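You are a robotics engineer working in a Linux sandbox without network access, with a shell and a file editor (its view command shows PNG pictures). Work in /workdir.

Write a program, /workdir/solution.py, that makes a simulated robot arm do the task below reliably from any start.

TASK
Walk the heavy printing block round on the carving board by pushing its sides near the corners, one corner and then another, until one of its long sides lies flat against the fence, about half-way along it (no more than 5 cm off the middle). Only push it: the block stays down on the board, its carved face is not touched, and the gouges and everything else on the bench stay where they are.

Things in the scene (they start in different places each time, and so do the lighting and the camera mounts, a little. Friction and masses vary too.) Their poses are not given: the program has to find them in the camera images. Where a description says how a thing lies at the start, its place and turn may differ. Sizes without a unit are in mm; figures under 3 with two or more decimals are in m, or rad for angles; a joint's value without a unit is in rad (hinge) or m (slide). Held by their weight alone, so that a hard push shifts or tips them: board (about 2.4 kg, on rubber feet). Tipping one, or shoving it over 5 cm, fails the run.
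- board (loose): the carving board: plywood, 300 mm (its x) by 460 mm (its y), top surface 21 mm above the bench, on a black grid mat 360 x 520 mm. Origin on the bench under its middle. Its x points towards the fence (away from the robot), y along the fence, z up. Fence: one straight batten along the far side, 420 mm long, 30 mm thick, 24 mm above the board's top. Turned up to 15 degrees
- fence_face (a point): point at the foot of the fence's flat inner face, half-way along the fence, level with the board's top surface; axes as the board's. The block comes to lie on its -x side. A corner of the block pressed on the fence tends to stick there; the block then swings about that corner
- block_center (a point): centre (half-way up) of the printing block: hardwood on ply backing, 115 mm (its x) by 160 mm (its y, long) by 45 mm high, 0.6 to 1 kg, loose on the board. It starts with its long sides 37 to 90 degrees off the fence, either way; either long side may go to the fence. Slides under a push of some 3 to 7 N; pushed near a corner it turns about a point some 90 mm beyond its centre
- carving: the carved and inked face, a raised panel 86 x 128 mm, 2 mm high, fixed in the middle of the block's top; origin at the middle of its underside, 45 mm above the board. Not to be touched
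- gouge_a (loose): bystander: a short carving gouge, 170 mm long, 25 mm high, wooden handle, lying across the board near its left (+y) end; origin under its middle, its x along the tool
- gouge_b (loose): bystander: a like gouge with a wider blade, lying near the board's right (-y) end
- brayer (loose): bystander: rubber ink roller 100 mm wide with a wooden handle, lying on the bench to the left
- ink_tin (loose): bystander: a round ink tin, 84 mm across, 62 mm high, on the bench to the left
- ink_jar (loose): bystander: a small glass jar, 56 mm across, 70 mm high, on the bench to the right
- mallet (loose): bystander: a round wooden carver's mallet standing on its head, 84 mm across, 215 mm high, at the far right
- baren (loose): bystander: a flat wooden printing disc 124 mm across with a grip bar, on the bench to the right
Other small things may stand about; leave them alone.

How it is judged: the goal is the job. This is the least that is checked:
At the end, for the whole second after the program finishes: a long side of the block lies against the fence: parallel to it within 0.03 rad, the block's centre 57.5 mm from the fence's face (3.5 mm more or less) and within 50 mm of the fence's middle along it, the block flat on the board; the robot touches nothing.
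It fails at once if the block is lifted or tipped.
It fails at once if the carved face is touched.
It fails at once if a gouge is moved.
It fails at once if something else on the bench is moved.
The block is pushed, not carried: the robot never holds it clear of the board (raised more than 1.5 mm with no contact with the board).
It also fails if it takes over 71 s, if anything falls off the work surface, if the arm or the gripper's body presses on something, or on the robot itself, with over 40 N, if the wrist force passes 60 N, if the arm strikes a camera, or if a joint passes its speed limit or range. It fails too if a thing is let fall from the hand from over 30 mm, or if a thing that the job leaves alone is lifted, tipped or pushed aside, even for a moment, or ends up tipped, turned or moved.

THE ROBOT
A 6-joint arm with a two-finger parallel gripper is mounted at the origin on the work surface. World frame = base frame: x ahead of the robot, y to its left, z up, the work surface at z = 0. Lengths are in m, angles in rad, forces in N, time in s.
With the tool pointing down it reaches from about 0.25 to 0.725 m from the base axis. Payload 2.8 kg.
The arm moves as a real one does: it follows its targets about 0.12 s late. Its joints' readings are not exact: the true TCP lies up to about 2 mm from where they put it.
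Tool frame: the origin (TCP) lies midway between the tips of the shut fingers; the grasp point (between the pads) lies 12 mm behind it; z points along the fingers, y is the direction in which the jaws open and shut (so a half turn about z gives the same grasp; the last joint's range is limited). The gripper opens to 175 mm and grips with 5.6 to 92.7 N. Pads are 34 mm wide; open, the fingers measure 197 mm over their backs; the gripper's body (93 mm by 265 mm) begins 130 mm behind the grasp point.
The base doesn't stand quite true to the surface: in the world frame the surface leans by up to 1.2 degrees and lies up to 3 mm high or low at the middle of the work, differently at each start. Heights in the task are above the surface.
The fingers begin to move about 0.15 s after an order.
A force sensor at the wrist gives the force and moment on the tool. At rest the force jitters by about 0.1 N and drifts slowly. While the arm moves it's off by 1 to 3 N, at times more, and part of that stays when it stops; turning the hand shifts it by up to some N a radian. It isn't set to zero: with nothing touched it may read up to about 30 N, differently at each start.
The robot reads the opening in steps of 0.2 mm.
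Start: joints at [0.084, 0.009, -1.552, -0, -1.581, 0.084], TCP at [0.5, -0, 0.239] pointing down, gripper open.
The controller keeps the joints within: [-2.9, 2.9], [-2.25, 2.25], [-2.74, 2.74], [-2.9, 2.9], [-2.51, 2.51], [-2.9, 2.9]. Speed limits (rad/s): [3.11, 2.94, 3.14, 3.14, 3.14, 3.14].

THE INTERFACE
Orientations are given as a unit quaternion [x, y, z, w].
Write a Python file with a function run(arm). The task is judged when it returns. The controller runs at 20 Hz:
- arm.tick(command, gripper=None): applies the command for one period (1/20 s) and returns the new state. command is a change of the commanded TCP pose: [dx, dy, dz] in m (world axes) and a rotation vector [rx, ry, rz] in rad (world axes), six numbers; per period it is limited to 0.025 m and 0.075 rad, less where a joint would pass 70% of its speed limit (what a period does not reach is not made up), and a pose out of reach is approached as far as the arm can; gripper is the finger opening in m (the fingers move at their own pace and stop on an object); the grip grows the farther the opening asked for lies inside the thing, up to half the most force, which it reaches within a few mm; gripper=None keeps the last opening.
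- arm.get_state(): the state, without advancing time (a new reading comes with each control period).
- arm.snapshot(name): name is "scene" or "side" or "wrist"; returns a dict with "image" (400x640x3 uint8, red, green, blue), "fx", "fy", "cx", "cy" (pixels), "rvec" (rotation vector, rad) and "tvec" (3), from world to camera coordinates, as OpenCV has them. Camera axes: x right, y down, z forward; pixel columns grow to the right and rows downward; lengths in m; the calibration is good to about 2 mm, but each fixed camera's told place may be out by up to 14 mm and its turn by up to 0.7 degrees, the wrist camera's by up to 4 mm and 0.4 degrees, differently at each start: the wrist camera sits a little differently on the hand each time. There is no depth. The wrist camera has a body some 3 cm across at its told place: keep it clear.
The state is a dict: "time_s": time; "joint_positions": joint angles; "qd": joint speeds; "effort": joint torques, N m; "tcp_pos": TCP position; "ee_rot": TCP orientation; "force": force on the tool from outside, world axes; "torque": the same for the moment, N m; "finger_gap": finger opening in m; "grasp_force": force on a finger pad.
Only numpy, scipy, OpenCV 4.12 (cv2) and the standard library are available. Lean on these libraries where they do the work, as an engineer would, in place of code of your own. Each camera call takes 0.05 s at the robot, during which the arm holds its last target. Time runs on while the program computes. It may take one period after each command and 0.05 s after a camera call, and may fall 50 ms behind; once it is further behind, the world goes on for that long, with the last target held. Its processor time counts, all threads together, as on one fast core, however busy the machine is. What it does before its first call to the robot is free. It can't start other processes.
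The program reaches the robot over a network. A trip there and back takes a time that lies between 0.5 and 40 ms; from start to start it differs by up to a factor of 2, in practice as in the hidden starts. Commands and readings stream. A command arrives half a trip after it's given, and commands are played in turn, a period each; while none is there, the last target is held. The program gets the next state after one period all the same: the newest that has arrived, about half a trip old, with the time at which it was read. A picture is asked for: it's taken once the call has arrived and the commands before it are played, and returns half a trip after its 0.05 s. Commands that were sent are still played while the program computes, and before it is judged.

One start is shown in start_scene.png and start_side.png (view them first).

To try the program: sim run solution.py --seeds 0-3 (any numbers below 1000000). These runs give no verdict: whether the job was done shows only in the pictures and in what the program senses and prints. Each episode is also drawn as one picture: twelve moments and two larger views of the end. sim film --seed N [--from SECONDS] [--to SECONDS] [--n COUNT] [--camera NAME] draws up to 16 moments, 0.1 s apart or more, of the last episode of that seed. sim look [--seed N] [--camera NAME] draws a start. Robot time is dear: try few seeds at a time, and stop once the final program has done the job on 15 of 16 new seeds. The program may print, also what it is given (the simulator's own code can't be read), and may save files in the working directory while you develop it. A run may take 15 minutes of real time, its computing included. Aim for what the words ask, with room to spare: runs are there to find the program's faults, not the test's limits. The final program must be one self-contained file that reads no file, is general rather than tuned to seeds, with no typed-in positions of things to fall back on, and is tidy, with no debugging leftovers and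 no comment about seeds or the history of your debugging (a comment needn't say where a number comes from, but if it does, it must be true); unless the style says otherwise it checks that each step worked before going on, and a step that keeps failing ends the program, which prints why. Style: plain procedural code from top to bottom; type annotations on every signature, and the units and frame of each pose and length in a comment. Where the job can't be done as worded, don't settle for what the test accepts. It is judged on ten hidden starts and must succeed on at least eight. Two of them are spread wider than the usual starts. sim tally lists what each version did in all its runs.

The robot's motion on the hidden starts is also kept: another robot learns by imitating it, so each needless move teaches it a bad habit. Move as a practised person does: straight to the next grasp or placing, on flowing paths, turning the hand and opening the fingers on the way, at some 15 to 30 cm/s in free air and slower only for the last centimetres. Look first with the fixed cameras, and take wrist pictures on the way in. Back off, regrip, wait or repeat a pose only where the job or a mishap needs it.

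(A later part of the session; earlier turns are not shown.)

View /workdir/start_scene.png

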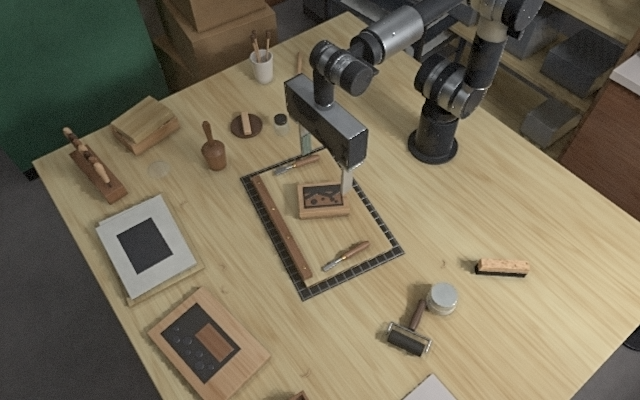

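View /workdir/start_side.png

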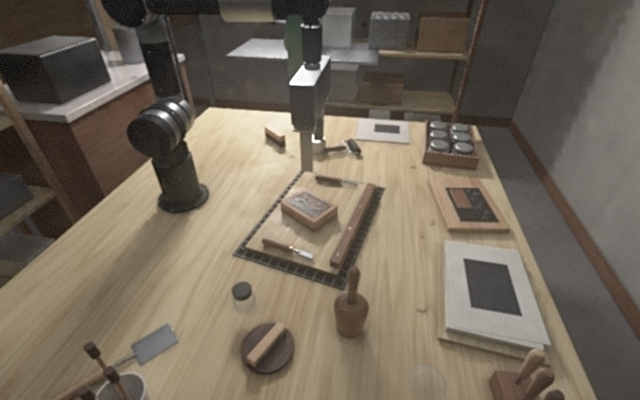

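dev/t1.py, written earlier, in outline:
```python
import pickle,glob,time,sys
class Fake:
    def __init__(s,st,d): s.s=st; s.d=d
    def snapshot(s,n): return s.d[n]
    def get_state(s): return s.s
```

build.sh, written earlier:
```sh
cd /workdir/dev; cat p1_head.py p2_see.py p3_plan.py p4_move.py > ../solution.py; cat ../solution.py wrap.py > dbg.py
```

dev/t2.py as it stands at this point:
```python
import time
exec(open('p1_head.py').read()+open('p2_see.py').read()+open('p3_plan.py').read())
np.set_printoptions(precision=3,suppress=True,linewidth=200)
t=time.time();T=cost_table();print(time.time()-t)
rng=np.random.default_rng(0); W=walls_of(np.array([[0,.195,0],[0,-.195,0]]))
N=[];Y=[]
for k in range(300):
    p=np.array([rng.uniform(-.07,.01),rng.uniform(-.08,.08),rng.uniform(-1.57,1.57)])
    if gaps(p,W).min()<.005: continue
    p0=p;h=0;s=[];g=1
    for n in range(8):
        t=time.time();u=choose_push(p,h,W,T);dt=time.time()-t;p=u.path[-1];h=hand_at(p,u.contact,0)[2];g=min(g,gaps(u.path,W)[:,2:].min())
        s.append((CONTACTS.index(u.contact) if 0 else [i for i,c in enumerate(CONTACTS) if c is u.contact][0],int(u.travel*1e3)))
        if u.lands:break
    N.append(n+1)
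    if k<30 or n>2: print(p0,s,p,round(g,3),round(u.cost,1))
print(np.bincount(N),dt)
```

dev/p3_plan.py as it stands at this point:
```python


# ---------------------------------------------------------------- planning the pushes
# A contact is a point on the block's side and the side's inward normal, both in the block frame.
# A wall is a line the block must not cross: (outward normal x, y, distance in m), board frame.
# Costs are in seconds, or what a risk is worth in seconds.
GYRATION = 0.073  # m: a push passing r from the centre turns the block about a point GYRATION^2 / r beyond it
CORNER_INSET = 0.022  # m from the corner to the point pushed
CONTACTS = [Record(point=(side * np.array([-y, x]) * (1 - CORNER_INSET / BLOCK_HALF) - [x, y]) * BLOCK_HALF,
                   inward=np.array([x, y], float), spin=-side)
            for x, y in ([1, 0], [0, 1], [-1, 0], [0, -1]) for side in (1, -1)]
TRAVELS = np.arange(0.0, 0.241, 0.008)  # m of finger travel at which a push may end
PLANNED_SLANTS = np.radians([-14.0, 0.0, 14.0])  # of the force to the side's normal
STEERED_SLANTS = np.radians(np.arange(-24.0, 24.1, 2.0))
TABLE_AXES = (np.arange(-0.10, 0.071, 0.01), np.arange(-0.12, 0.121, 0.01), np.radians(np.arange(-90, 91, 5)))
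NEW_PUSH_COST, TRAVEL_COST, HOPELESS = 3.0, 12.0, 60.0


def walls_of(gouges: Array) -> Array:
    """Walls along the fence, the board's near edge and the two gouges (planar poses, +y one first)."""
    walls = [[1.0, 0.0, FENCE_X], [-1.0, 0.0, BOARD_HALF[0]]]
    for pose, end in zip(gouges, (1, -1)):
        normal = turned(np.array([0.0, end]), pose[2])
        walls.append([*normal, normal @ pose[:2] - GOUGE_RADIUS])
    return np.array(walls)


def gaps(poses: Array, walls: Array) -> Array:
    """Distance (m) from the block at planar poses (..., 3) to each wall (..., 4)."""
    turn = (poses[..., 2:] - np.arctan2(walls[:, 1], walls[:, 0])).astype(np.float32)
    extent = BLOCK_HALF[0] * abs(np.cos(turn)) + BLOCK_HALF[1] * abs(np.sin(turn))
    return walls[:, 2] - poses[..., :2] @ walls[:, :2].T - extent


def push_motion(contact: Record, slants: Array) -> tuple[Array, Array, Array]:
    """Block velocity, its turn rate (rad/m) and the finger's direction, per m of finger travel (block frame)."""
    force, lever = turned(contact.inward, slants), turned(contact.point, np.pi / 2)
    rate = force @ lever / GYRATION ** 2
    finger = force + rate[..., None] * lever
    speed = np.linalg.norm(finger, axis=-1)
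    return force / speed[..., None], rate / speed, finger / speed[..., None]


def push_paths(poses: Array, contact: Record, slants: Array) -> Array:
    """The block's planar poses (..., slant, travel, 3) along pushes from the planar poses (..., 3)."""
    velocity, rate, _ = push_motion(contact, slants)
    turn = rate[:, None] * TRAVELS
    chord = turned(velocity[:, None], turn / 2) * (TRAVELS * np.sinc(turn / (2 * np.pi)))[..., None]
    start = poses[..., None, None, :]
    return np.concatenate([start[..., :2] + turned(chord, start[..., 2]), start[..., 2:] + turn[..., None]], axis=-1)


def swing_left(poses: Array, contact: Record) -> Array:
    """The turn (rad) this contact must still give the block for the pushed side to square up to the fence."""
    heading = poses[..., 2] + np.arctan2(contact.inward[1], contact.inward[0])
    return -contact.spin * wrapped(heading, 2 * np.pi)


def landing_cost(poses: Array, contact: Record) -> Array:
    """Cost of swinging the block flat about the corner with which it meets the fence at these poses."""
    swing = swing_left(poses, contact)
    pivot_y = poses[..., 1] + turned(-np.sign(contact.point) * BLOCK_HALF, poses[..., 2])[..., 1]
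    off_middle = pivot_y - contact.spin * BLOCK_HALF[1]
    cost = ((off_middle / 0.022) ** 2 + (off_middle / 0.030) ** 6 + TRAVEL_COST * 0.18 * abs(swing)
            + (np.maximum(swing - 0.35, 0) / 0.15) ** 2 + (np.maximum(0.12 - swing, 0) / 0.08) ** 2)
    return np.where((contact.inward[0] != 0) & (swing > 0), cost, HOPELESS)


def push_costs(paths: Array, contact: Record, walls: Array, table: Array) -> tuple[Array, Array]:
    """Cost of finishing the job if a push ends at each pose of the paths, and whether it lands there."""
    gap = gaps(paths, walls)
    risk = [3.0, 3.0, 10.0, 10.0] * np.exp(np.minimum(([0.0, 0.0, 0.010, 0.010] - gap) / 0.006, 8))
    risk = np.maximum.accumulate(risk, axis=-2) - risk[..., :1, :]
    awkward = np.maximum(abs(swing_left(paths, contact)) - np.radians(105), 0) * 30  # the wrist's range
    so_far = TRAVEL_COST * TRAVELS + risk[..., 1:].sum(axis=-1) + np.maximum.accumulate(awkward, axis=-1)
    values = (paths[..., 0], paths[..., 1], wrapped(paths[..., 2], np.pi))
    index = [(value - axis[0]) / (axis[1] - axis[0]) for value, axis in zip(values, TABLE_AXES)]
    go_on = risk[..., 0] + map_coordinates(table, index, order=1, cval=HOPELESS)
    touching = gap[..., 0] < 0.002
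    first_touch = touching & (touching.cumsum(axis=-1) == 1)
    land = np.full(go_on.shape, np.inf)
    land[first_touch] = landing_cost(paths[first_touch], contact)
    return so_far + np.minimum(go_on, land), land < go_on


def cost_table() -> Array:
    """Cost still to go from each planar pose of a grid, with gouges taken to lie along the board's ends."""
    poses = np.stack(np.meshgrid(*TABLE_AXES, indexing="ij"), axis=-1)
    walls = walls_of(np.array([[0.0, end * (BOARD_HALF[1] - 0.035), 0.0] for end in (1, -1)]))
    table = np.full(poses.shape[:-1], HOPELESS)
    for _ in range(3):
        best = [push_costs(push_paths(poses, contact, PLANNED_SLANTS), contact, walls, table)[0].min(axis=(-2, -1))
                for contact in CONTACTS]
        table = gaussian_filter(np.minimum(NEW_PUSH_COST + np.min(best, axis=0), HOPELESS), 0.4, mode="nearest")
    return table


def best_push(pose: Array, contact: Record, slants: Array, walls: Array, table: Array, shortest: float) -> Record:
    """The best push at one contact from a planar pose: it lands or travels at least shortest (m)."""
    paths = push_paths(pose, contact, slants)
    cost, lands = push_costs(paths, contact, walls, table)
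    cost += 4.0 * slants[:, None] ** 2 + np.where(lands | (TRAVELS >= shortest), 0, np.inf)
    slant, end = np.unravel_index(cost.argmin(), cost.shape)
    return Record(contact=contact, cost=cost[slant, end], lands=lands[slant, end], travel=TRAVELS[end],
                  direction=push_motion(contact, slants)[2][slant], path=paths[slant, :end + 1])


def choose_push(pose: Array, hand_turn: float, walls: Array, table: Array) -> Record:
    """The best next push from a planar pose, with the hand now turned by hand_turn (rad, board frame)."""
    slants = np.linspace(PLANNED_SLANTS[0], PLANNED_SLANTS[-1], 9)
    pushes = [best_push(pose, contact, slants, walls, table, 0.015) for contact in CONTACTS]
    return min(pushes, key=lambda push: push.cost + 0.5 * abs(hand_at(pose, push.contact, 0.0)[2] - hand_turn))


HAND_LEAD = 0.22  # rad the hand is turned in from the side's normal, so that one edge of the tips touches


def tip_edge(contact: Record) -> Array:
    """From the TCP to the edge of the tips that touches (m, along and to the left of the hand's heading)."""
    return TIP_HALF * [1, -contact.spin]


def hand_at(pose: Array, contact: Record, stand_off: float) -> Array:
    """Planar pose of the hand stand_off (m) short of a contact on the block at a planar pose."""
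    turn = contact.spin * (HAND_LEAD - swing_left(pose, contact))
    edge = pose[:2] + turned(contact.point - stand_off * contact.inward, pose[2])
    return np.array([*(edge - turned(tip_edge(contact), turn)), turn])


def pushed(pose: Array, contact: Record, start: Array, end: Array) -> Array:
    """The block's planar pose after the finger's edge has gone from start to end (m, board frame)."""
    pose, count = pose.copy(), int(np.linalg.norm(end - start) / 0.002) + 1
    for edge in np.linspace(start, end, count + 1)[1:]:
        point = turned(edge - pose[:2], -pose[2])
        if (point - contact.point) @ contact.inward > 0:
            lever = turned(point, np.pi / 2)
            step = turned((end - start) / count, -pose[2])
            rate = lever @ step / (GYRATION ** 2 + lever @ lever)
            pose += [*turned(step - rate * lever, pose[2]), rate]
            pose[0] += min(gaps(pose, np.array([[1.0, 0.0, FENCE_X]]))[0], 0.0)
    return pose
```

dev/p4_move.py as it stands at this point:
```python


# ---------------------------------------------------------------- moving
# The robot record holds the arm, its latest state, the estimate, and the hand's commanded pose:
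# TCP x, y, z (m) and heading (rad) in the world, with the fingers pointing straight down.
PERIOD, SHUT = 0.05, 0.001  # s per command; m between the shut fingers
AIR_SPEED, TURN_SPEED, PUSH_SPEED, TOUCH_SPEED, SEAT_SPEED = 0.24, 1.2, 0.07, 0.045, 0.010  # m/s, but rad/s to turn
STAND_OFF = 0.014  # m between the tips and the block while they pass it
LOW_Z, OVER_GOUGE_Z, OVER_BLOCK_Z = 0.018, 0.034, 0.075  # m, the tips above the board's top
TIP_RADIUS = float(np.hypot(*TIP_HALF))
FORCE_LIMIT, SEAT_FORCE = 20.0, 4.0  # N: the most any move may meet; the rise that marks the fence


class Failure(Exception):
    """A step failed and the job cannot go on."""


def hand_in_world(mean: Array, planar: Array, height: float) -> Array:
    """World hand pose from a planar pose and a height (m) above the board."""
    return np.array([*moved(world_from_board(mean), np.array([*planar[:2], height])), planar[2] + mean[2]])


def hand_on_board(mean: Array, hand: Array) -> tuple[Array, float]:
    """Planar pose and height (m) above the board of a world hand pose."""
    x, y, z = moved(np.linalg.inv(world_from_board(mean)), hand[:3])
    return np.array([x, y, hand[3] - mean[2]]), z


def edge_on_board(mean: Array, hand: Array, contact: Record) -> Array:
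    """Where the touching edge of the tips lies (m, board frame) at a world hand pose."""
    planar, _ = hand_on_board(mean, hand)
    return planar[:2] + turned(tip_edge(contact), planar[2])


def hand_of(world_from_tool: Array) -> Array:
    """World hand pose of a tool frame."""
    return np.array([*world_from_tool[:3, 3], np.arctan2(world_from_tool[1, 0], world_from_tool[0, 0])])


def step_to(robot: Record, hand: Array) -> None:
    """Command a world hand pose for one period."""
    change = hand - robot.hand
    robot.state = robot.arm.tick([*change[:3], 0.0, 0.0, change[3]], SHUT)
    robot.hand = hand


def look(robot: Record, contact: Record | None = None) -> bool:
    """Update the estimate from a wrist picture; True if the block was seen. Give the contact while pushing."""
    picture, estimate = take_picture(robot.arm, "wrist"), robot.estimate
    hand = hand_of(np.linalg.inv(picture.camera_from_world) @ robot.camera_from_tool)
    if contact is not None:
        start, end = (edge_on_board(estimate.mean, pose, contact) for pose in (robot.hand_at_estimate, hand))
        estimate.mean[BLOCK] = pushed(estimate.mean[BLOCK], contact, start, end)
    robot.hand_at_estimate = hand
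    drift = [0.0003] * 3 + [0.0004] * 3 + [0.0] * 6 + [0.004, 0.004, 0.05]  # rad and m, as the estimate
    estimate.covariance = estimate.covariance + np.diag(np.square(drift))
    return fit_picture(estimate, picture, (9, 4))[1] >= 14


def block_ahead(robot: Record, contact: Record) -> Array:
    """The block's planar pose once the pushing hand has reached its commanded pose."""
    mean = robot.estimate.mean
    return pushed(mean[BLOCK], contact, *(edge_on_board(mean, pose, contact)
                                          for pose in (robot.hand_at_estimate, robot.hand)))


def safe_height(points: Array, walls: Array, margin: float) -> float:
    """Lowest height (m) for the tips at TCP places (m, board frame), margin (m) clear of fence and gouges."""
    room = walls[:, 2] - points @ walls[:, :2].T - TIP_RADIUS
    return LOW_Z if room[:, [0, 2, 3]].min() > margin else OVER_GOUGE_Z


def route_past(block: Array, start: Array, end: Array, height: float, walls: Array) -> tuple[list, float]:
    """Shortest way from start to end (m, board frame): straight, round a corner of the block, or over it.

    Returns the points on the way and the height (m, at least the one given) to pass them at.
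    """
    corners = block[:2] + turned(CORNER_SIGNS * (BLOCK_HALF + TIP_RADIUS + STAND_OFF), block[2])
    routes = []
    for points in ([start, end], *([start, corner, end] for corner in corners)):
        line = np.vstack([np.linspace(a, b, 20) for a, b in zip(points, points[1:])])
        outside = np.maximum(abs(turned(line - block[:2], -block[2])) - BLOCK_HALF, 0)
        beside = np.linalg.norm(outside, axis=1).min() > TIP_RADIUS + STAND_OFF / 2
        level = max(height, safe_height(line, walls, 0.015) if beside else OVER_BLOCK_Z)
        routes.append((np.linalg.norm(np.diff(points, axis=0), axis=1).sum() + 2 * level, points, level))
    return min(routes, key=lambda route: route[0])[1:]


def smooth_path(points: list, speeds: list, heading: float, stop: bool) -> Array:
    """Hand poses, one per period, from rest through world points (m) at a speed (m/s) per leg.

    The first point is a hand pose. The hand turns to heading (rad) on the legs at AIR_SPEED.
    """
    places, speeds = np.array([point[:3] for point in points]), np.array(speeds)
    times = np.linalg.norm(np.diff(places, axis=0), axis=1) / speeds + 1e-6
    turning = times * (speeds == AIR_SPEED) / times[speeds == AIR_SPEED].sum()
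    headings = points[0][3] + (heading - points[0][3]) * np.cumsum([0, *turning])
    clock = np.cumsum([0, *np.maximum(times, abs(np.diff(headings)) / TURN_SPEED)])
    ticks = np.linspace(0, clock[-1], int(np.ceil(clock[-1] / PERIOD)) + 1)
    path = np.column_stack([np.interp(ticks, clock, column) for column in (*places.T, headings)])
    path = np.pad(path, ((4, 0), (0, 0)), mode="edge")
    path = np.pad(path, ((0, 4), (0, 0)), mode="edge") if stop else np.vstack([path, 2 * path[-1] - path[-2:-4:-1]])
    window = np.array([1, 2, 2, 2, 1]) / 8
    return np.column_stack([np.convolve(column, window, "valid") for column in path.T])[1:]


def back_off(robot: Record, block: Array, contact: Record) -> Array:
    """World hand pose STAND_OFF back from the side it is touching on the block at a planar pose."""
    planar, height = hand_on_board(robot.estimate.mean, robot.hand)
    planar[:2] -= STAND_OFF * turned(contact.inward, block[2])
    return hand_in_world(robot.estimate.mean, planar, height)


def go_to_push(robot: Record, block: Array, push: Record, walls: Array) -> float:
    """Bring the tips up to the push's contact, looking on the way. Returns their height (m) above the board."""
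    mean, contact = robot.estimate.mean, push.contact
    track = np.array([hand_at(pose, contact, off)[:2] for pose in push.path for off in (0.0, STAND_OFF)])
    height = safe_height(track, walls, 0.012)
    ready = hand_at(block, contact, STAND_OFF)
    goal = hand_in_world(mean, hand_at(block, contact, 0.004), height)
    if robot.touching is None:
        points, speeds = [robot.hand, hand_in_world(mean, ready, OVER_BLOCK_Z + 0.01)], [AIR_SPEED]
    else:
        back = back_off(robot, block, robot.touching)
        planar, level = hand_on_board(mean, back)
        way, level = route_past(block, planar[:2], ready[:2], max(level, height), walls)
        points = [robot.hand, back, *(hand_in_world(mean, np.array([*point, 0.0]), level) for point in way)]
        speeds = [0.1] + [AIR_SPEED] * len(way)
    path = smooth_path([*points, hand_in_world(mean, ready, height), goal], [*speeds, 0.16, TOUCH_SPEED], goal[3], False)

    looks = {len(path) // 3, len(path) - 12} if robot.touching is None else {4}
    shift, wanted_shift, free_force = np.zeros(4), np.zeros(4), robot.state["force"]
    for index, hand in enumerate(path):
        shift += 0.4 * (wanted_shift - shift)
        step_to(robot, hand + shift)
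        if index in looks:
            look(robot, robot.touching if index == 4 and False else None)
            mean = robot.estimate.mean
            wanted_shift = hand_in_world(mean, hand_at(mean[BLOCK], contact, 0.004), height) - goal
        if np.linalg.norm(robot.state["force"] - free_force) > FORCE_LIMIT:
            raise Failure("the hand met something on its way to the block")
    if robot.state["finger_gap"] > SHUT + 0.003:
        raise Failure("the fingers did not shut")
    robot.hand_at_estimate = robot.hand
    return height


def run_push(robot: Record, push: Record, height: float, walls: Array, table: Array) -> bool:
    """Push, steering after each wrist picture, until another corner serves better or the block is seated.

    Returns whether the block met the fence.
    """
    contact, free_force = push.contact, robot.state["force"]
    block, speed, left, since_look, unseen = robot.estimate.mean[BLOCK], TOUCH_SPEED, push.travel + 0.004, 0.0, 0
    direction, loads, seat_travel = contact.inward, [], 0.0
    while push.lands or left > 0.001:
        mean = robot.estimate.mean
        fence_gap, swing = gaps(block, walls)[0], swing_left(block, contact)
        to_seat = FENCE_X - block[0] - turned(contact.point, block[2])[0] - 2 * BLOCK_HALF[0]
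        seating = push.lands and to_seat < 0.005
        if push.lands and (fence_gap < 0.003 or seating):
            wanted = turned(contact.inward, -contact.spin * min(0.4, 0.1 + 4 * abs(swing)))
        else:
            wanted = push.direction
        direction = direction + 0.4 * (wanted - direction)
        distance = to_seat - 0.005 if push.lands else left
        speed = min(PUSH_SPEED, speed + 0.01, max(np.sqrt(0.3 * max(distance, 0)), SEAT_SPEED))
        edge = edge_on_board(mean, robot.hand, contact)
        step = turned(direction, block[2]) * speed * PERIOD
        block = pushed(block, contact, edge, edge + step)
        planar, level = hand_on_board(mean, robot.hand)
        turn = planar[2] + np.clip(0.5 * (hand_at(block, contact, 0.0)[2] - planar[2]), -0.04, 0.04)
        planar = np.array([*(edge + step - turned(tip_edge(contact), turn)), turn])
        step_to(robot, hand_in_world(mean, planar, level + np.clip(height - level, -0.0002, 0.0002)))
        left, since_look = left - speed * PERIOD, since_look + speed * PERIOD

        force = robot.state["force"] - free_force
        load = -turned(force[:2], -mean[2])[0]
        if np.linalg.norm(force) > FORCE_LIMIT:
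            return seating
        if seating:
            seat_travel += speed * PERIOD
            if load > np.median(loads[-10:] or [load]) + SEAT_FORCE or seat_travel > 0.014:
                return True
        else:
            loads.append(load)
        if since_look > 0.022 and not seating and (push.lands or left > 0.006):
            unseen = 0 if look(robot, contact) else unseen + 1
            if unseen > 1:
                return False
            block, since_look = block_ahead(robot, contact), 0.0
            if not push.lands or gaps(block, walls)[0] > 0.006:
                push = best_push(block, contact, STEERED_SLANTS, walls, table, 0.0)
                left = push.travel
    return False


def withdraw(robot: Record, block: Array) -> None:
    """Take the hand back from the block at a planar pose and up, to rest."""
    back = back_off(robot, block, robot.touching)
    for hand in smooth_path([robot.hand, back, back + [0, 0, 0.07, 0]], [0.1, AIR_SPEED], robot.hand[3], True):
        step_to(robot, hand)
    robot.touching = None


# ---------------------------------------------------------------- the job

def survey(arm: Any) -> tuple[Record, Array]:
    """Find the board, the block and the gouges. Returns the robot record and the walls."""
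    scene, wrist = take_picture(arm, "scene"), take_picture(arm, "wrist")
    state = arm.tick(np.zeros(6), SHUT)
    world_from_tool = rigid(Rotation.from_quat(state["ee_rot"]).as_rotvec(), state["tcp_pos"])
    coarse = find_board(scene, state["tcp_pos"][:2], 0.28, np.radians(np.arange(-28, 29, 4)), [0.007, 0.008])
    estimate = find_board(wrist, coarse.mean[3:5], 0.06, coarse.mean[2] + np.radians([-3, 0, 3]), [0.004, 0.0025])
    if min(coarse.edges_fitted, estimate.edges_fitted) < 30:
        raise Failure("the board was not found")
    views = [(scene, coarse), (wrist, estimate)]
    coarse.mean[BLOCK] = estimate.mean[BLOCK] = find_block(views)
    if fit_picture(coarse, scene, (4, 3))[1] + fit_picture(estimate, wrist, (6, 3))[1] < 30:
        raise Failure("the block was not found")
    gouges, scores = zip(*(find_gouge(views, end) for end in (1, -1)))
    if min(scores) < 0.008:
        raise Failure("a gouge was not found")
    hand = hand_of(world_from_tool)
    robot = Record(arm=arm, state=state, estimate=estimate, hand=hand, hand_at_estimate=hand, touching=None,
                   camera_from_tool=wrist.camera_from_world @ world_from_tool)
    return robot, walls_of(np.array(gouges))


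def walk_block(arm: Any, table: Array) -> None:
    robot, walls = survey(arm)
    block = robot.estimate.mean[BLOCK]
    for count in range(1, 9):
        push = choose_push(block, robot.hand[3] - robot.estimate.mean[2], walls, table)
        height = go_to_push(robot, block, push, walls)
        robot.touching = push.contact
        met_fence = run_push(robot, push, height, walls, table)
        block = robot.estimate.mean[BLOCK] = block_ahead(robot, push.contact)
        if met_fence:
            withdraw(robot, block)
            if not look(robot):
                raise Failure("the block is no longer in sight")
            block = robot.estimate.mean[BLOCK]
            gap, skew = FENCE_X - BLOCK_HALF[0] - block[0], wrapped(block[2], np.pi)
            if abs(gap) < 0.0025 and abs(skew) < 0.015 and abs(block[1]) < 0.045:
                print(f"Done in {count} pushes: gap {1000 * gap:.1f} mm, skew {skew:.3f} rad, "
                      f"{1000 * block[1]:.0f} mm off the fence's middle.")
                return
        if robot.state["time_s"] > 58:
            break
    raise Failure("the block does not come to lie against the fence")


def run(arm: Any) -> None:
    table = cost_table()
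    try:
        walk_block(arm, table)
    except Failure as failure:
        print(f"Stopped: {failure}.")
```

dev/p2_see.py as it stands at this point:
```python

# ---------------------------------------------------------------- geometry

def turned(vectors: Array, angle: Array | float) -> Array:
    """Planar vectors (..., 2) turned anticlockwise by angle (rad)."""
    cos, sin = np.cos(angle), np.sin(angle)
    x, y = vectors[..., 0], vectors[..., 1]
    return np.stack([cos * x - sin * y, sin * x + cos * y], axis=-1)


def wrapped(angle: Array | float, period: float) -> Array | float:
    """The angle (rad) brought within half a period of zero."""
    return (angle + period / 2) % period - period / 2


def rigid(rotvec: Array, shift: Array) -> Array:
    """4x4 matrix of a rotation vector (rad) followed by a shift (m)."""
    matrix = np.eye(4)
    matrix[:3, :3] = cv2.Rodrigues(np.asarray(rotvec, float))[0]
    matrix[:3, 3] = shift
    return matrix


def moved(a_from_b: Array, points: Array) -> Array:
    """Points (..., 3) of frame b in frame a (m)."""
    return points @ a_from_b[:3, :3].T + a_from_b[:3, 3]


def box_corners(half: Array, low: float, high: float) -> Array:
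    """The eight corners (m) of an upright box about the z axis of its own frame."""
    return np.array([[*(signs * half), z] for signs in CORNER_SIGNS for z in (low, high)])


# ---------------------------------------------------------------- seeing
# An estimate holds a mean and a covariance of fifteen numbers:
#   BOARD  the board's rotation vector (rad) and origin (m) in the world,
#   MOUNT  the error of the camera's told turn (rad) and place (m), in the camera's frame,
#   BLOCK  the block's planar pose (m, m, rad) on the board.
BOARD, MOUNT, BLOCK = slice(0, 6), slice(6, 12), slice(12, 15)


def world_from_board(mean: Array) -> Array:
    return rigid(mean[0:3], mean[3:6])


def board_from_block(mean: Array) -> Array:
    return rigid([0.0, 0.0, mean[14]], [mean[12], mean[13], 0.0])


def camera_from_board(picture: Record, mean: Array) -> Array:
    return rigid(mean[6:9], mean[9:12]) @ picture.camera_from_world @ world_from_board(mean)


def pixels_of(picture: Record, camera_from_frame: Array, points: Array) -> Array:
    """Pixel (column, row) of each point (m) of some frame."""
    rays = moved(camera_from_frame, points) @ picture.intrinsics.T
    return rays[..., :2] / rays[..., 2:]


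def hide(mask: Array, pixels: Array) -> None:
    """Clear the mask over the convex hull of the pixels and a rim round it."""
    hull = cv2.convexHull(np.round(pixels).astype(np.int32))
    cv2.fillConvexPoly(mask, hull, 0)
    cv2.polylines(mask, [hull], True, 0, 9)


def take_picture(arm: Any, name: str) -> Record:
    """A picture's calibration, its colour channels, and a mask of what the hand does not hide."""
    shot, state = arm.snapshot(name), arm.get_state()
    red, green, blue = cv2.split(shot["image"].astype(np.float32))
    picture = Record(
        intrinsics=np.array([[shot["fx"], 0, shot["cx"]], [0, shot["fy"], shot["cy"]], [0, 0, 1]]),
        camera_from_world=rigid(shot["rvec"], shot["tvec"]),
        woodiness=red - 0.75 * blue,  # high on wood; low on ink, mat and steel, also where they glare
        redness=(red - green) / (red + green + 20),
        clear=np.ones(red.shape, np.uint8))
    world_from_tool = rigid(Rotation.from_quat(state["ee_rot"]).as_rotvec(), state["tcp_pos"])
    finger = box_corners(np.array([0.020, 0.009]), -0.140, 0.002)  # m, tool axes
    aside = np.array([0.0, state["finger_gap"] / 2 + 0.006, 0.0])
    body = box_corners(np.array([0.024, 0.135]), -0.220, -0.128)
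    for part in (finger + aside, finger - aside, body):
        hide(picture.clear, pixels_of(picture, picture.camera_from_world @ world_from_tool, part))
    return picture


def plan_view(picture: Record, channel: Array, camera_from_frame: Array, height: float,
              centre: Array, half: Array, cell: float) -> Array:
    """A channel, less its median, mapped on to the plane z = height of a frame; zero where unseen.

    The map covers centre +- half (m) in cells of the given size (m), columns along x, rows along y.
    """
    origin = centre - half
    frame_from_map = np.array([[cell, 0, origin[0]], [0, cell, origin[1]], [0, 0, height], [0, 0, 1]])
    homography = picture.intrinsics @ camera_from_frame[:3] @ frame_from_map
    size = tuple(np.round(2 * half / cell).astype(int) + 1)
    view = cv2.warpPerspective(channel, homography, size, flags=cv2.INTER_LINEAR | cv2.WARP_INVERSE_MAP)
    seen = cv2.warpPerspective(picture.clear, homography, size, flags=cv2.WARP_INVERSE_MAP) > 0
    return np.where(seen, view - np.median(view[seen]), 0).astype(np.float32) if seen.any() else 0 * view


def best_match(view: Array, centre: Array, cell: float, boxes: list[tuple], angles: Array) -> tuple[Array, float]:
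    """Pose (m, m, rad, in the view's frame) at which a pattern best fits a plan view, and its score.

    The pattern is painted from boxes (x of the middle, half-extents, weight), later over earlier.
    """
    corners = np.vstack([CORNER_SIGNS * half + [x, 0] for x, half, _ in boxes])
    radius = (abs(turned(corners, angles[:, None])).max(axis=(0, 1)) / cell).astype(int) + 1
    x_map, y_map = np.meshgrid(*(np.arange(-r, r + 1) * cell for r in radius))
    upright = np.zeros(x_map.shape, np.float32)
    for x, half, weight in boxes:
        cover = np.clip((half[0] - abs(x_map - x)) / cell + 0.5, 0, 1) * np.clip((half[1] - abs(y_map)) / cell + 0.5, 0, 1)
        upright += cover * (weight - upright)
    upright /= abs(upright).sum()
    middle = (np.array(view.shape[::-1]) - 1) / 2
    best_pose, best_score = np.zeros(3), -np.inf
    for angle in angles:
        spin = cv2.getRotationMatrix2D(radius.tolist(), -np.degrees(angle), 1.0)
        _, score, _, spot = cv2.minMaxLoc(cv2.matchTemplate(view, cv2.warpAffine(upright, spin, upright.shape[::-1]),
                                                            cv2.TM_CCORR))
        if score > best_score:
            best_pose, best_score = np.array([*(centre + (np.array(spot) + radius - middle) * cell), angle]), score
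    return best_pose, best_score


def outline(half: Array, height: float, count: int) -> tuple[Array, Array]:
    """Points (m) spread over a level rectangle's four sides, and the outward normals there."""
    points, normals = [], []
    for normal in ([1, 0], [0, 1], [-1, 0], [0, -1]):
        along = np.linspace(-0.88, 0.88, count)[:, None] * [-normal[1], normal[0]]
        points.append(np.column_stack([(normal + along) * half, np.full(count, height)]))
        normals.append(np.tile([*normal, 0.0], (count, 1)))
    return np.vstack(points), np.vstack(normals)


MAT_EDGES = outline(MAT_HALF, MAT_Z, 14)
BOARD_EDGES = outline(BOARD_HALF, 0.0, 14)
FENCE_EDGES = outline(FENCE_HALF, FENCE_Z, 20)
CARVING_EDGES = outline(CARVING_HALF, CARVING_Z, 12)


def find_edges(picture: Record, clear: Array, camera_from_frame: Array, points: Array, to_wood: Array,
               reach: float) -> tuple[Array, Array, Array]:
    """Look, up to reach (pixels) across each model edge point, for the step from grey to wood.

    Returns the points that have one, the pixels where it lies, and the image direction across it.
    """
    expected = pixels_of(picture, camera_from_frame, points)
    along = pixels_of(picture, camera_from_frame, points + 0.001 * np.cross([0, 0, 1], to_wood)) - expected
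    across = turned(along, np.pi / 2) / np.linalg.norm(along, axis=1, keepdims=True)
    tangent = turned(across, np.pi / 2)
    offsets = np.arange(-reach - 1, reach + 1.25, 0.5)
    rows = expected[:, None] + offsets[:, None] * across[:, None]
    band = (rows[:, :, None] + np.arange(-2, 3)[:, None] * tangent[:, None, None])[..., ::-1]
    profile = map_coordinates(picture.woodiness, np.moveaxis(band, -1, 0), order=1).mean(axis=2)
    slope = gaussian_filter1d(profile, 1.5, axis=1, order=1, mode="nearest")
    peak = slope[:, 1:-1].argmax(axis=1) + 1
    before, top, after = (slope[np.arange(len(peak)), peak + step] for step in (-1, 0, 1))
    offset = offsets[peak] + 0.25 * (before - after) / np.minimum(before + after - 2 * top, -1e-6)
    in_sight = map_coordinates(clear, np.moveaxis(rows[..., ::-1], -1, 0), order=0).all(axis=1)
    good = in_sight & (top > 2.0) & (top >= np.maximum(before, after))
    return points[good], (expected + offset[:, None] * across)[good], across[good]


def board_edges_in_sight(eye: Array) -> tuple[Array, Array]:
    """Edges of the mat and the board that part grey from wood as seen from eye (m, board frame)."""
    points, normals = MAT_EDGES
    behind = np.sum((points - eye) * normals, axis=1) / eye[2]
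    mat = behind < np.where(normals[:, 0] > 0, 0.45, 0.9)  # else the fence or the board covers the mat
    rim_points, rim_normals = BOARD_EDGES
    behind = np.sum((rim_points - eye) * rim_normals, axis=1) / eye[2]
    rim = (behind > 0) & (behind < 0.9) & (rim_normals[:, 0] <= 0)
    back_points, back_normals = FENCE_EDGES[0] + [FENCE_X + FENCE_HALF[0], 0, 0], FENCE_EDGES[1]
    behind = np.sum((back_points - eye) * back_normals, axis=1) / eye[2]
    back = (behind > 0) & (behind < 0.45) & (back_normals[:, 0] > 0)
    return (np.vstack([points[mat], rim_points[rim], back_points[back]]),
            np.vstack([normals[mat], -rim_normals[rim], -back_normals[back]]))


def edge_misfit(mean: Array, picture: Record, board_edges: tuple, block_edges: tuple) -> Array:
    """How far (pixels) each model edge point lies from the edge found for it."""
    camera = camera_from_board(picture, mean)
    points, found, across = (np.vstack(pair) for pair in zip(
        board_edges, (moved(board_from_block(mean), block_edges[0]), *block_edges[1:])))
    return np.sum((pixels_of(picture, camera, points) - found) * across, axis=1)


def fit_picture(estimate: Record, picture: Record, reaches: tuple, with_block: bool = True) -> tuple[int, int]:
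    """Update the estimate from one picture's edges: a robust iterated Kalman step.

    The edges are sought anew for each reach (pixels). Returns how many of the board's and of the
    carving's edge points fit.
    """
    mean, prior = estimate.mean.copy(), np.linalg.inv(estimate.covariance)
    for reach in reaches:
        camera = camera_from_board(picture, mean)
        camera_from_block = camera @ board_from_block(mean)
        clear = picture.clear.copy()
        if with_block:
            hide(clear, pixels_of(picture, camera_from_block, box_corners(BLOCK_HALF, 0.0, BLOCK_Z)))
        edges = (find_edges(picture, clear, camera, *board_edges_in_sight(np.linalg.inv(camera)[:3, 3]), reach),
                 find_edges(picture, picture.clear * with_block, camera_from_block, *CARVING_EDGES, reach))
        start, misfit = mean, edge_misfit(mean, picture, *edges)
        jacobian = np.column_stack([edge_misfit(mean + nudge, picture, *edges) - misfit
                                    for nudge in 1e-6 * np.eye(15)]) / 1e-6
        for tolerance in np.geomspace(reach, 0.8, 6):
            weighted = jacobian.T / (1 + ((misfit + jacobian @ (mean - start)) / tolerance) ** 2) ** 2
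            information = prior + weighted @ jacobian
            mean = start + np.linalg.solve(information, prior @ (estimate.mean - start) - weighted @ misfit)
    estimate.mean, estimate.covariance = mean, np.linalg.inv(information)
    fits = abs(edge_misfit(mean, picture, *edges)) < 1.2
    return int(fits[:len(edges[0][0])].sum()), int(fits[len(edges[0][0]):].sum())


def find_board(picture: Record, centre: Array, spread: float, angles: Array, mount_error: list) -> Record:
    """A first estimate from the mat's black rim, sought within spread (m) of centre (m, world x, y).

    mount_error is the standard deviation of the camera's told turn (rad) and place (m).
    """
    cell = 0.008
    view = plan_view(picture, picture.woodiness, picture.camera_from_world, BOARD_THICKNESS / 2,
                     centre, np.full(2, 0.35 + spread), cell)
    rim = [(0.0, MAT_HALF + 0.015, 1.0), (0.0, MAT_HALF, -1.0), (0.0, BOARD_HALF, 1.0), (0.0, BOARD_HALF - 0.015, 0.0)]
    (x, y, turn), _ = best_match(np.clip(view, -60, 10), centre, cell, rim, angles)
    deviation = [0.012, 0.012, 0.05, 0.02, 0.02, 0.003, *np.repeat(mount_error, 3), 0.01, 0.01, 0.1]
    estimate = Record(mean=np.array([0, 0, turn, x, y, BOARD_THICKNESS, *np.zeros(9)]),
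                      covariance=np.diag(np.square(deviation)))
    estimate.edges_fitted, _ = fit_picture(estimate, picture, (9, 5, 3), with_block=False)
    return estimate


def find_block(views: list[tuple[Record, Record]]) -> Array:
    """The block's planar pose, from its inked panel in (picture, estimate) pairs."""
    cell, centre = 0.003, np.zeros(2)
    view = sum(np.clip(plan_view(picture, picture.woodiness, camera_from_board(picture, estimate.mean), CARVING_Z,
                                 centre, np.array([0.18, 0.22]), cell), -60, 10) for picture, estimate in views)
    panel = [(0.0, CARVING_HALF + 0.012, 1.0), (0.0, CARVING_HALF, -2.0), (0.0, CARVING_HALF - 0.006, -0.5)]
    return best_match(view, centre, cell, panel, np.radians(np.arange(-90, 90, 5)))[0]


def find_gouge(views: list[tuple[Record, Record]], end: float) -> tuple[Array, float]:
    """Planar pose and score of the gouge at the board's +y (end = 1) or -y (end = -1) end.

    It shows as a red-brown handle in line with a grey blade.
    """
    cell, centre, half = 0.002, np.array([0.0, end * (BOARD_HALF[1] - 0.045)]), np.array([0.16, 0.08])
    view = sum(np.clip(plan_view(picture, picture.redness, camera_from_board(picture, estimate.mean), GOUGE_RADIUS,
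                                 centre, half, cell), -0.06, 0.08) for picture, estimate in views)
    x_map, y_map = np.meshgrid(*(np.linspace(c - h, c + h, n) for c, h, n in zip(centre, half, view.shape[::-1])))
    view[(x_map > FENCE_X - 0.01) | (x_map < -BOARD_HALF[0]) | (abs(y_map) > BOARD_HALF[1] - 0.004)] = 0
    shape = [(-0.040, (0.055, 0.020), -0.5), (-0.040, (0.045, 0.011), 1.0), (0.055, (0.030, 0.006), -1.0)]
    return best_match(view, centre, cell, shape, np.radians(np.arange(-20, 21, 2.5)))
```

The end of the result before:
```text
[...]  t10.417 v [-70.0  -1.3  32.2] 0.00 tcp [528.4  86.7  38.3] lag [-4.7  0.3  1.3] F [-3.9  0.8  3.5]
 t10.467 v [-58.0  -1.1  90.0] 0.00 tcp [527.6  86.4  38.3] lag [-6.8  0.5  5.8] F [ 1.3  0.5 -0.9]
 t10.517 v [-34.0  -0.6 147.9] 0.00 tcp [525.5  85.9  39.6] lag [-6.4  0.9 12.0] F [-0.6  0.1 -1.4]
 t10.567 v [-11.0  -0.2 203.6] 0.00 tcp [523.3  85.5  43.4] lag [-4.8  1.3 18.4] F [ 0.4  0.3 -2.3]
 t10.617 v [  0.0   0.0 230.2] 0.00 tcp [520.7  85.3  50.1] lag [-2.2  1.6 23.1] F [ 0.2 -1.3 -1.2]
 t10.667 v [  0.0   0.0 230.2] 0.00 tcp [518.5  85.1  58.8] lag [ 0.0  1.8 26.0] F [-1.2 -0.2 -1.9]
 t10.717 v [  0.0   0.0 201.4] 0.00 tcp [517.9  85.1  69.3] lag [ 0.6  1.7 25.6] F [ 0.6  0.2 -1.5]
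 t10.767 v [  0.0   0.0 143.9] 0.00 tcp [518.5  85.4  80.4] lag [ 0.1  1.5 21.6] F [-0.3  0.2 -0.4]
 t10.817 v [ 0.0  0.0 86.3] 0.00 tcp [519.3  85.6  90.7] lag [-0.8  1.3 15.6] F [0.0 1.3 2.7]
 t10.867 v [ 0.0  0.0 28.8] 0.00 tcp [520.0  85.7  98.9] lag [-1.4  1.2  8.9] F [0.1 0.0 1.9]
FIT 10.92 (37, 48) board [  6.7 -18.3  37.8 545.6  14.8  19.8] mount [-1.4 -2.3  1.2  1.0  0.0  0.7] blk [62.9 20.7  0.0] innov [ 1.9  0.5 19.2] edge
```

```bash
cd /workdir/dev; python3 - <<'E'
s=open('p3_plan.py').read()
s=s.replace("GYRATION = 0.073","GYRATION = 0.066")
s=s.replace("(np.maximum(swing - 0.35, 0) / 0.15) ** 2 + (np.maximum(0.12 - swing, 0) / 0.08) ** 2)","(np.maximum(swing - 0.40, 0) / 0.15) ** 2 + (np.maximum(0.22 - swing, 0) / 0.14) ** 2)")
a=s.index("def choose_push"); b=s.index("HAND_LEAD =")
s=s[:a].rstrip()+"\n\n\n"+s[b:]+'''

def choose_push(mean: Array, heading: float, walls: Array, table: Array) -> Record:
    """The best next push for the estimate's mean, with the hand now at heading (rad, world)."""
    slants = np.linspace(PLANNED_SLANTS[0], PLANNED_SLANTS[-1], 9)
    pushes = [best_push(mean[BLOCK], contact, slants, walls, table, 0.015) for contact in CONTACTS]
    for push in pushes:
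        x, y, _, turn = hand_in_world(mean, hand_at(mean[BLOCK], push.contact, STAND_OFF), LOW_Z)
        in_reach = 0.255 < np.hypot(x, y) < 0.72 and abs(turn - np.arctan2(y, x)) < 2.7
        push.cost += 0.5 * abs(turn - heading) + (0.0 if in_reach else HOPELESS)
    return min(pushes, key=lambda push: push.cost)
'''
open('p3_plan.py','w').write(s)
s=open('p4_move.py').read()
s=s.replace("0.045, 0.010  #","0.045, 0.015  #")
s=s.replace("look(robot, robot.touching if index == 4 and False else None)","look(robot)")
s=s.replace('''    if robot.state["finger_gap"] > SHUT + 0.003:
        raise Failure("the fingers did not shut")
''','''        if hand[2] < goal[2] + 0.04 and robot.state["finger_gap"] > SHUT + 0.005:
            raise Failure("the fingers did not shut")
''')
s=s.replace("to_seat < 0.005","to_seat < 0.003").replace("to_seat - 0.005","to_seat - 0.003")
s=s.replace("np.median(loads[-10:] or [load]) + SEAT_FORCE","max(np.median(loads[-10:]), SLIDE_FORCE) + SEAT_FORCE").replace("contact.inward, [], 0.0","contact.inward, [0.0], 0.0")
s=s.replace("FORCE_LIMIT, SEAT_FORCE = 20.0, 4.0  # N: the most any move may meet; the rise that marks the fence","FORCE_LIMIT = 20.0  # N, the most any move may meet\nSLIDE_FORCE, SEAT_FORCE = 4.0, 4.0  # N: a usual push; the rise above it that marks the fence")
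s=s.replace("gaps(block, walls)[0] > 0.006","gaps(block, walls)[0] > 0.003")
a=s.index("def survey"); b=s.index("def run(arm")
s=s[:a]+'''def survey(arm: Any) -> tuple[Record, Array]:
    """Find the board, the block and the gouges. Returns the robot record and the walls."""
    scene, side, wrist = (take_picture(arm, name) for name in ("scene", "side", "wrist"))
    state = arm.tick(np.zeros(6), SHUT)
    coarse = find_board(scene, state["tcp_pos"][:2], 0.28, np.radians(np.arange(-28, 29, 4)), FIXED_MOUNT)
    angles = coarse.mean[2] + np.radians([-3, 0, 3])
    estimate = find_board(wrist, coarse.mean[3:5], 0.06, angles, WRIST_MOUNT)
    if min(coarse.edges_fitted, estimate.edges_fitted) < 30:
        raise Failure("the board was not found")

    views = [(scene, coarse), (wrist, estimate)]
    coarse.mean[BLOCK] = estimate.mean[BLOCK] = find_block(views)
    if fit_picture(coarse, scene, (4, 3))[1] + fit_picture(estimate, wrist, (6, 3))[1] < 30:
        raise Failure("the block was not found")

    from_side = find_board(side, estimate.mean[3:5], 0.06, angles, FIXED_MOUNT)
    side_view = [(side, from_side)] if from_side.edges_fitted >= 30 else []
    gouges, scores = zip(find_gouge(views, 1), find_gouge(views + side_view, -1))
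    if min(scores) < 0.010:
        raise Failure("a gouge was not found")

    hand = hand_of(world_from_tool(state))
    robot = Record(arm=arm, state=state, estimate=estimate, hand=hand, hand_at_estimate=hand, touching=None,
                   camera_from_tool=wrist.camera_from_world @ world_from_tool(state))
    return robot, walls_of(np.array(gouges))


def is_seated(block: Array) -> bool:
    """Whether the block at a planar pose lies flat against the middle of the fence."""
    gap = FENCE_X - BLOCK_HALF[0] - block[0]
    return abs(gap) < 0.0025 and abs(wrapped(block[2], np.pi)) < 0.012 and abs(block[1]) < 0.045


def walk_block(arm: Any, table: Array) -> None:
    """Push the block from corner to corner until it is seen to lie against the fence."""
    robot, walls = survey(arm)
    estimate = robot.estimate
    for count in range(1, 9):
        push = choose_push(estimate.mean, robot.hand[3], walls, table)
        height = go_to_push(robot, estimate.mean[BLOCK], push, walls)
        robot.touching = push.contact
        if not run_push(robot, push, height, walls, table):
            estimate.mean[BLOCK] = block_ahead(robot, push.contact)
        elif look(robot, push.contact) and is_seated(estimate.mean[BLOCK]):
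            withdraw(robot, estimate.mean[BLOCK])
            if look(robot) and is_seated(estimate.mean[BLOCK]):
                x, y, turn = estimate.mean[BLOCK]
                print(f"Done in {count} pushes: gap {1000 * (FENCE_X - BLOCK_HALF[0] - x):.1f} mm, "
                      f"skew {wrapped(turn, np.pi):.3f} rad, {1000 * y:.0f} mm off the fence's middle.")
                return
        if robot.state["time_s"] > 58:
            break
    raise Failure("the block does not come to lie against the fence")


'''+s[b:]
s=s.replace('''def hand_of(world_from_tool: Array) -> Array:
    """World hand pose of a tool frame."""
    return np.array([*world_from_tool[:3, 3], np.arctan2(world_from_tool[1, 0], world_from_tool[0, 0])])''','''def hand_of(tool: Array) -> Array:
    """World hand pose of a world_from_tool matrix."""
    return np.array([*tool[:3, 3], np.arctan2(tool[1, 0], tool[0, 0])])''')
open('p4_move.py','w').write(s)
s=open('p2_see.py').read()
s=s.replace('''    world_from_tool = rigid(Rotation.from_quat(state["ee_rot"]).as_rotvec(), state["tcp_pos"])\n''','').replace("@ world_from_tool, part","@ world_from_tool(state), part")
s=s.replace('''def world_from_board(''','''def world_from_tool(state: dict) -> Array:
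    return rigid(Rotation.from_quat(state["ee_rot"]).as_rotvec(), state["tcp_pos"])


def world_from_board(''')
s=s.replace("slice(12, 15)\n","slice(12, 15)\nFIXED_MOUNT, WRIST_MOUNT = [0.007, 0.008], [0.004, 0.0025]  # standard deviation of MOUNT: rad, m\n")
open('p2_see.py','w').write(s)
E
sh build.sh; cat > t3.py <<'E'
from t1 import *
tiles=[]
for name,a in starts():
    sc=take_picture(a,'scene'); w=take_picture(a,'wrist'); sd=take_picture(a,'side')
    e0=find_board(sc,np.array([.5,0]),.28,np.radians(np.arange(-28,29,4)),[.007,.008])
    an=e0.mean[2]+np.radians([-3,0,3])
    e1=find_board(w,e0.mean[3:5],.06,an,[.004,.0025]); e2=find_board(sd,e1.mean[3:5],.06,an,[.007,.008])
    V=[(sc,e0),(w,e1)];S=[(sd,e2)]
    print(name,e2.edges_fitted,*[(lambda x:(x[0],round(x[1],3)))(find_gouge(v,-1)) for v in (V,S,V+S)])
E
OMP_NUM_THREADS=1 python3 t3.py | sed 's/array//g'; cd ..; sim run dev/dbg.py --seeds 0,4,10,12
```

```text
6732.pkl 54 (([ 0.006 , -0.195 ,  0.0873]), 0.064) (([ 0.004 , -0.197 ,  0.0873]), 0.034) (([ 0.004 , -0.197 ,  0.0873]), 0.097)
2216.pkl 50 (([-0.022, -0.197,  0.   ]), 0.033) (([-0.032, -0.201,  0.   ]), 0.025) (([-0.034, -0.199,  0.   ]), 0.057)
8875.pkl 75 (([-0.024, -0.203,  0.   ]), 0.016) (([-0.036, -0.203,  0.   ]), 0.023) (([-0.026, -0.203,  0.   ]), 0.037)
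1165.pkl 54 (([-0.004 , -0.193 ,  0.0873]), 0.056) (([-0.004 , -0.193 ,  0.0873]), 0.018) (([-0.004 , -0.193 ,  0.0873]), 0.073)
9846.pkl 48 (([-0.006 , -0.191 ,  0.0873]), 0.06) (([-0.004 , -0.193 ,  0.0873]), 0.025) (([-0.006 , -0.191 ,  0.0873]), 0.084)
0681.pkl 72 (([-0.016 , -0.203 ,  0.0436]), 0.072) (([-0.012 , -0.207 ,  0.0436]), 0.033) (([-0.014 , -0.203 ,  0.0873]), 0.103)
7863.pkl 53 (([-0.012 , -0.195 ,  0.0436]), 0.028) (([-0.018 , -0.199 ,  0.0873]), 0.025) (([-0.018 , -0.197 ,  0.0873]), 0.052)
2783.pkl 52 (([-0.02  , -0.191 , -0.0873]), 0.024) (([-0.034 , -0.191 , -0.0873]), 0.027) (([-0.02  , -0.193 , -0.0873]), 0.049)
0756.pkl 56 (([ 0.024 , -0.199 , -0.1745]), 0.037) (([ 0.01  , -0.203 , -0.0873]), 0.028) (([ 0.018 , -0.203 , -0.0873]), 0.061)
100 75 (([ 0.02  , -0.195 ,  0.0436]), 0.047) (([ 0.02  , -0.197 ,  0.0436]), 0.024) (([ 0.02  , -0.197 ,  0.0436]), 0.07)
101 56 (([ 0.02  , -0.197 , -0.0873]), 0.048) (([ 0.024 , -0.203 , -0.0436]), 0.032) (([ 0.02  , -0.199 , -0.0436]), 0.073)
102 53 (([ 0.016, -0.197,  0.   ]), 0.045) (([ 0.016 , -0.201 ,  0.0873]), 0.023) (([ 0.016 , -0.199 ,  0.0436]), 0.065)
103 75 (([-0.012 , -0.191 , -0.0873]), 0.051) (([-0.012 , -0.191 , -0.0436]), 0.029) (([-0.012 , -0.191 , -0.0873]), 0.08)
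104 56 (([ 0.018 , -0.197 ,  0.0436]), 0.044) (([ 0.012 , -0.199 ,  0.0436]), 0.034) (([ 0.012 , -0.197 ,  0.0436]), 0.077)
105 76 (([-0.024, -0.201,  0.   ]), 0.039) (([-0.024, -0.203,  0.   ]), 0.031) (([-0.024, -0.201,  0.   ]), 0.069)
106 76 (([ 0.022 , -0.203 , -0.1309]), 0.059) (([ 0.022 , -0.205 , -0.0873]), 0.03) (([ 0.022 , -0.203 , -0.0873]), 0.088)
107 74 (([-0.038 , -0.203 ,  0.1309]), 0.069) (([-0.034 , -0.205 ,  0.1309]), 0.039) (([-0.036 , -0.203 ,  0.1309]), 0.105)
108 54 (([-0.01  , -0.199 , -0.1745]), 0.031) (([-0.014 , -0.205 , -0.0436]), 0.025) (([-0.012 , -0.203 , -0.0873]), 0.051)
109 55 (([ 0.01  , -0.199 ,  0.0873]), 0.053) (([ 0.002 , -0.203 ,  0.0873]), 0.029) (([ 0.004 , -0.201 ,  0.0873]), 0.081)
110 76 (([-0.03  , -0.197 ,  0.0436]), 0.044) (([-0.026 , -0.199 ,  0.0436]), 0.033) (([-0.028 , -0.197 ,  0.0873]), 0.077)
111 56 (([-0.012 , -0.191 , -0.0436]), 0.027) (([-0.024 , -0.203 ,  0.1309]), 0.037) (([-0.022 , -0.201 ,  0.1309]), 0.049)
112 49 (([ 0.02 , -0.193,  0.   ]), 0.049) (([ 0.024, -0.197,  0.   ]), 0.035) (([ 0.02 , -0.195,  0.   ]), 0.082)
113 71 (([-0.01  , -0.199 ,  0.0436]), 0.046) (([-0.02  , -0.205 ,  0.0436]), 0.027) (([-0.02  , -0.203 ,  0.0873]), 0.071)
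114 72 (([-0.006 , -0.201 ,  0.0873]), 0.057) (([-0.004 , -0.203 ,  0.1309]), 0.027) (([-0.006 , -0.201 ,  0.1309]), 0.084)
115 76 (([-0.012 , -0.203 ,  0.0436]), 0.059) (([-0.01  , -0.203 ,  0.0873]), 0.025) (([-0.012 , -0.203 ,  0.0436]), 0.084)
116 51 (([-0.014 , -0.195 , -0.0436]), 0.06) (([-0.024 , -0.195 , -0.0436]), 0.026) (([-0.018 , -0.195 , -0.0436]), 0.085)
117 54 (([-0.02 , -0.195,  0.   ]), 0.037) (([-0.016, -0.197,  0.   ]), 0.024) (([-0.02 , -0.195,  0.   ]), 0.06)
118 74 (([-0.002 , -0.191 , -0.0873]), 0.061) (([ 0.002 , -0.193 , -0.0873]), 0.035) (([-0.002 , -0.191 , -0.0873]), 0.095)
119 55 (([-0.016, -0.195,  0.   ]), 0.053) (([-0.028, -0.197,  0.   ]), 0.029) (([-0.024, -0.195,  0.   ]), 0.08)
120 74 (([-0.02  , -0.201 , -0.0436]), 0.053) (([-0.018, -0.203,  0.   ]), 0.025) (([-0.02 , -0.201,  0.   ]), 0.077)
121 47 (([-0.034 , -0.191 , -0.0436]), 0.064) (([-0.032, -0.191,  0.   ]), 0.036) (([-0.034 , -0.191 , -0.0436]), 0.099)
122 75 (([-0.018 , -0.195 ,  0.0436]), 0.05) (([-0.016 , -0.197 ,  0.0436]), 0.028) (([-0.018 , -0.195 ,  0.0436]), 0.078)
123 56 (([ 0.022, -0.201,  0.   ]), 0.048) (([ 0.012 , -0.203 ,  0.0436]), 0.029) (([ 0.014 , -0.201 ,  0.0436]), 0.075)
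124 76 (([-0.012, -0.203,  0.   ]), 0.043) (([-0.024, -0.205,  0.   ]), 0.028) (([-0.016, -0.203,  0.   ]), 0.069)
125 48 (([-0.026 , -0.193 , -0.0873]), 0.051) (([-0.024 , -0.195 , -0.0873]), 0.032) (([-0.026 , -0.193 , -0.0873]), 0.083)
126 75 (([-0.034 , -0.197 , -0.0436]), 0.068) (([-0.03  , -0.199 , -0.0436]), 0.032) (([-0.032 , -0.199 , -0.0436]), 0.099)
127 76 (([ 0.016 , -0.199 , -0.0436]), 0.066) (([ 0.02 , -0.199,  0.   ]), 0.029) (([ 0.018 , -0.199 , -0.0436]), 0.095)
128 54 (([ 0.034 , -0.201 ,  0.0436]), 0.044) (([ 0.02  , -0.207 ,  0.0436]), 0.031) (([ 0.03  , -0.203 ,  0.1309]), 0.07)
129 75 (([-0.036 , -0.195 ,  0.0873]), 0.061) (([-0.034 , -0.195 ,  0.0873]), 0.026) (([-0.036 , -0.195 ,  0.0873]), 0.087)
130 56 (([ 0.004, -0.201,  0.   ]), 0.032) (([ 0.004, -0.205,  0.   ]), 0.032) (([ 0.004, -0.203,  0.   ]), 0.063)
131 56 (([ 0.006 , -0.203 , -0.0873]), 0.053) (([ 0.004 , -0.205 , -0.0873]), 0.033) (([ 0.004 , -0.203 , -0.0873]), 0.085)
132 73 (([-0.036 , -0.195 , -0.0436]), 0.051) (([-0.036, -0.195,  0.   ]), 0.019) (([-0.036 , -0.195 , -0.0436]), 0.07)
133 76 (([-0.024 , -0.197 ,  0.0436]), 0.06) (([-0.026, -0.197,  0.   ]), 0.033) (([-0.024, -0.197,  0.   ]), 0.093)
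134 75 (([-0.034 , -0.201 , -0.0873]), 0.052) (([-0.036 , -0.203 , -0.0873]), 0.033) (([-0.036 , -0.201 , -0.0873]), 0.085)
135 76 (([-0.024, -0.191,  0.   ]), 0.042) (([-0.03 , -0.193,  0.   ]), 0.026) (([-0.03 , -0.193,  0.   ]), 0.067)
136 76 (([ 0.004 , -0.205 ,  0.1309]), 0.059) (([ 0.006 , -0.205 ,  0.0873]), 0.034) (([ 0.004 , -0.205 ,  0.0873]), 0.093)
137 76 (([ 0.006, -0.197,  0.   ]), 0.065) (([ 0.01 , -0.197,  0.   ]), 0.024) (([ 0.008, -0.197,  0.   ]), 0.089)
138 76 (([-0.028 , -0.199 , -0.0436]), 0.06) (([-0.024 , -0.201 , -0.0436]), 0.034) (([-0.026 , -0.201 , -0.0436]), 0.094)
139 51 (([-0.022 , -0.191 , -0.0436]), 0.045) (([-0.028 , -0.193 , -0.0436]), 0.029) (([-0.024 , -0.191 , -0.0436]), 0.073)
seed 0: ran (10.71 s, 0.27 s of it while the program computed)
  peaks (forces smoothed over 0.04 s; joint_speed as a share of its limit): {'wrist_N': 18.58, 'joint_speed': 0.46}
  printed:
    push [0. 1.] 1 0.08 False 0.034 from [-0.001 -0.052 -0.712] plan [ 0.023  0.017 -0.459] got [ 0.02   0.001 -0.441] 3.3
    push [1. 0.] 1 0.048 True 0.018 from [ 0.02   0.001 -0.441] plan [ 0.05  -0.    -0.143] got [0.06  0.003 0.028] 7.0
    push [1. 0.] -1 0.0 True 0.018 from [0.062 0.002 0.014] plan [0.062 0.002 0.014] got [ 0.061  0.001 -0.019] 8.6
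    Done in 3 pushes: gap -0.5 mm, skew -0.001 rad, 3 mm off the fence's middle.
    /workdir/dev/log/550_975.pkl
seed 4: ran (10.33 s, 0.21 s of it while the program computed)
  peaks (forces smoothed over 0.04 s; joint_speed as a share of its limit): {'wrist_N': 18.79, 'joint_speed': 0.44}
  printed:
    push [1. 0.] 1 0.024 False 0.018 from [-0.024 -0.049  0.73 ] plan [-0.015 -0.04   0.895] got [-0.016 -0.04   0.885] 2.8
    push [1. 0.] -1 0.096 True 0.018 from [-0.016 -0.04   0.885] plan [ 0.041 -0.02   0.289] got [ 0.06  -0.024 -0.029] 6.5
    push [1. 0.] 1 0.0 True 0.018 from [ 0.061 -0.025 -0.022] plan [ 0.061 -0.025 -0.022] got [ 0.061 -0.023  0.024] 8.3
    Done in 3 pushes: gap -0.2 mm, skew 0.003 rad, -25 mm off the fence's middle.
    /workdir/dev/log/592_935.pkl
seed 10: ran (11.49 s, 0.21 s of it while the program computed)
  peaks (forces smoothed over 0.04 s; joint_speed as a share of its limit): {'wrist_N': 19.96, 'joint_speed': 0.46}
  printed:
    push [0. 1.] -1 0.096 False 0.034 from [ 0.005 -0.063  0.075] plan [ 0.021  0.006 -0.426] got [ 0.02  -0.001 -0.432] 4.2
    push [1. 0.] 1 0.048 True 0.018 from [ 0.02  -0.001 -0.432] plan [ 0.051 -0.002 -0.135] got [ 0.059 -0.003  0.047] 7.6
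    push [1. 0.] -1 0.0 True 0.018 from [ 0.062 -0.003  0.025] plan [ 0.062 -0.003  0.025] got [ 0.061 -0.005 -0.024] 9.4
    Done in 3 pushes: gap -0.4 mm, skew -0.003 rad, -2 mm off the fence's middle.
    /workdir/dev/log/559_864.pkl
seed 12: ran (12.29 s, 0.26 s of it while the program computed)
  peaks (forces smoothed over 0.04 s; joint_speed as a share of its limit): {'wrist_N': 15.93, 'joint_speed': 0.49}
  printed:
    push [1. 0.] 1 0.048 False 0.018 from [-0.005 -0.021  0.129] plan [ 0.02  -0.008  0.438] got [ 0.02  -0.012  0.493] 3.5
    push [1. 0.] -1 0.048 True 0.018 from [ 0.02  -0.012  0.493] plan [ 0.048 -0.008  0.184] got [ 0.056 -0.005  0.039] 5.6
    push [0. 1.] -1 0.032 False 0.018 from [ 0.056 -0.005  0.039] plan [ 0.053  0.011 -0.172] got [ 0.056  0.004 -0.085] 7.8
    push [1. 0.] 1 0.0 True 0.018 from [ 0.056  0.004 -0.085] plan [ 0.056  0.004 -0.085] got [0.06  0.005 0.025] 10.2
    Done in 4 pushes: gap -0.1 mm, skew 0.002 rad, 5 mm off the fence's middle.
    /workdir/dev/log/519_840.pkl
seed 0 drawn, picture: /workdir/pics/film_15_0.png
seed 4 drawn, picture: /workdir/pics/film_15_4.png
seed 10 drawn, picture: /workdir/pics/film_15_10.png
seed 12 drawn, picture: /workdir/pics/film_15_12.png
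4 run
```

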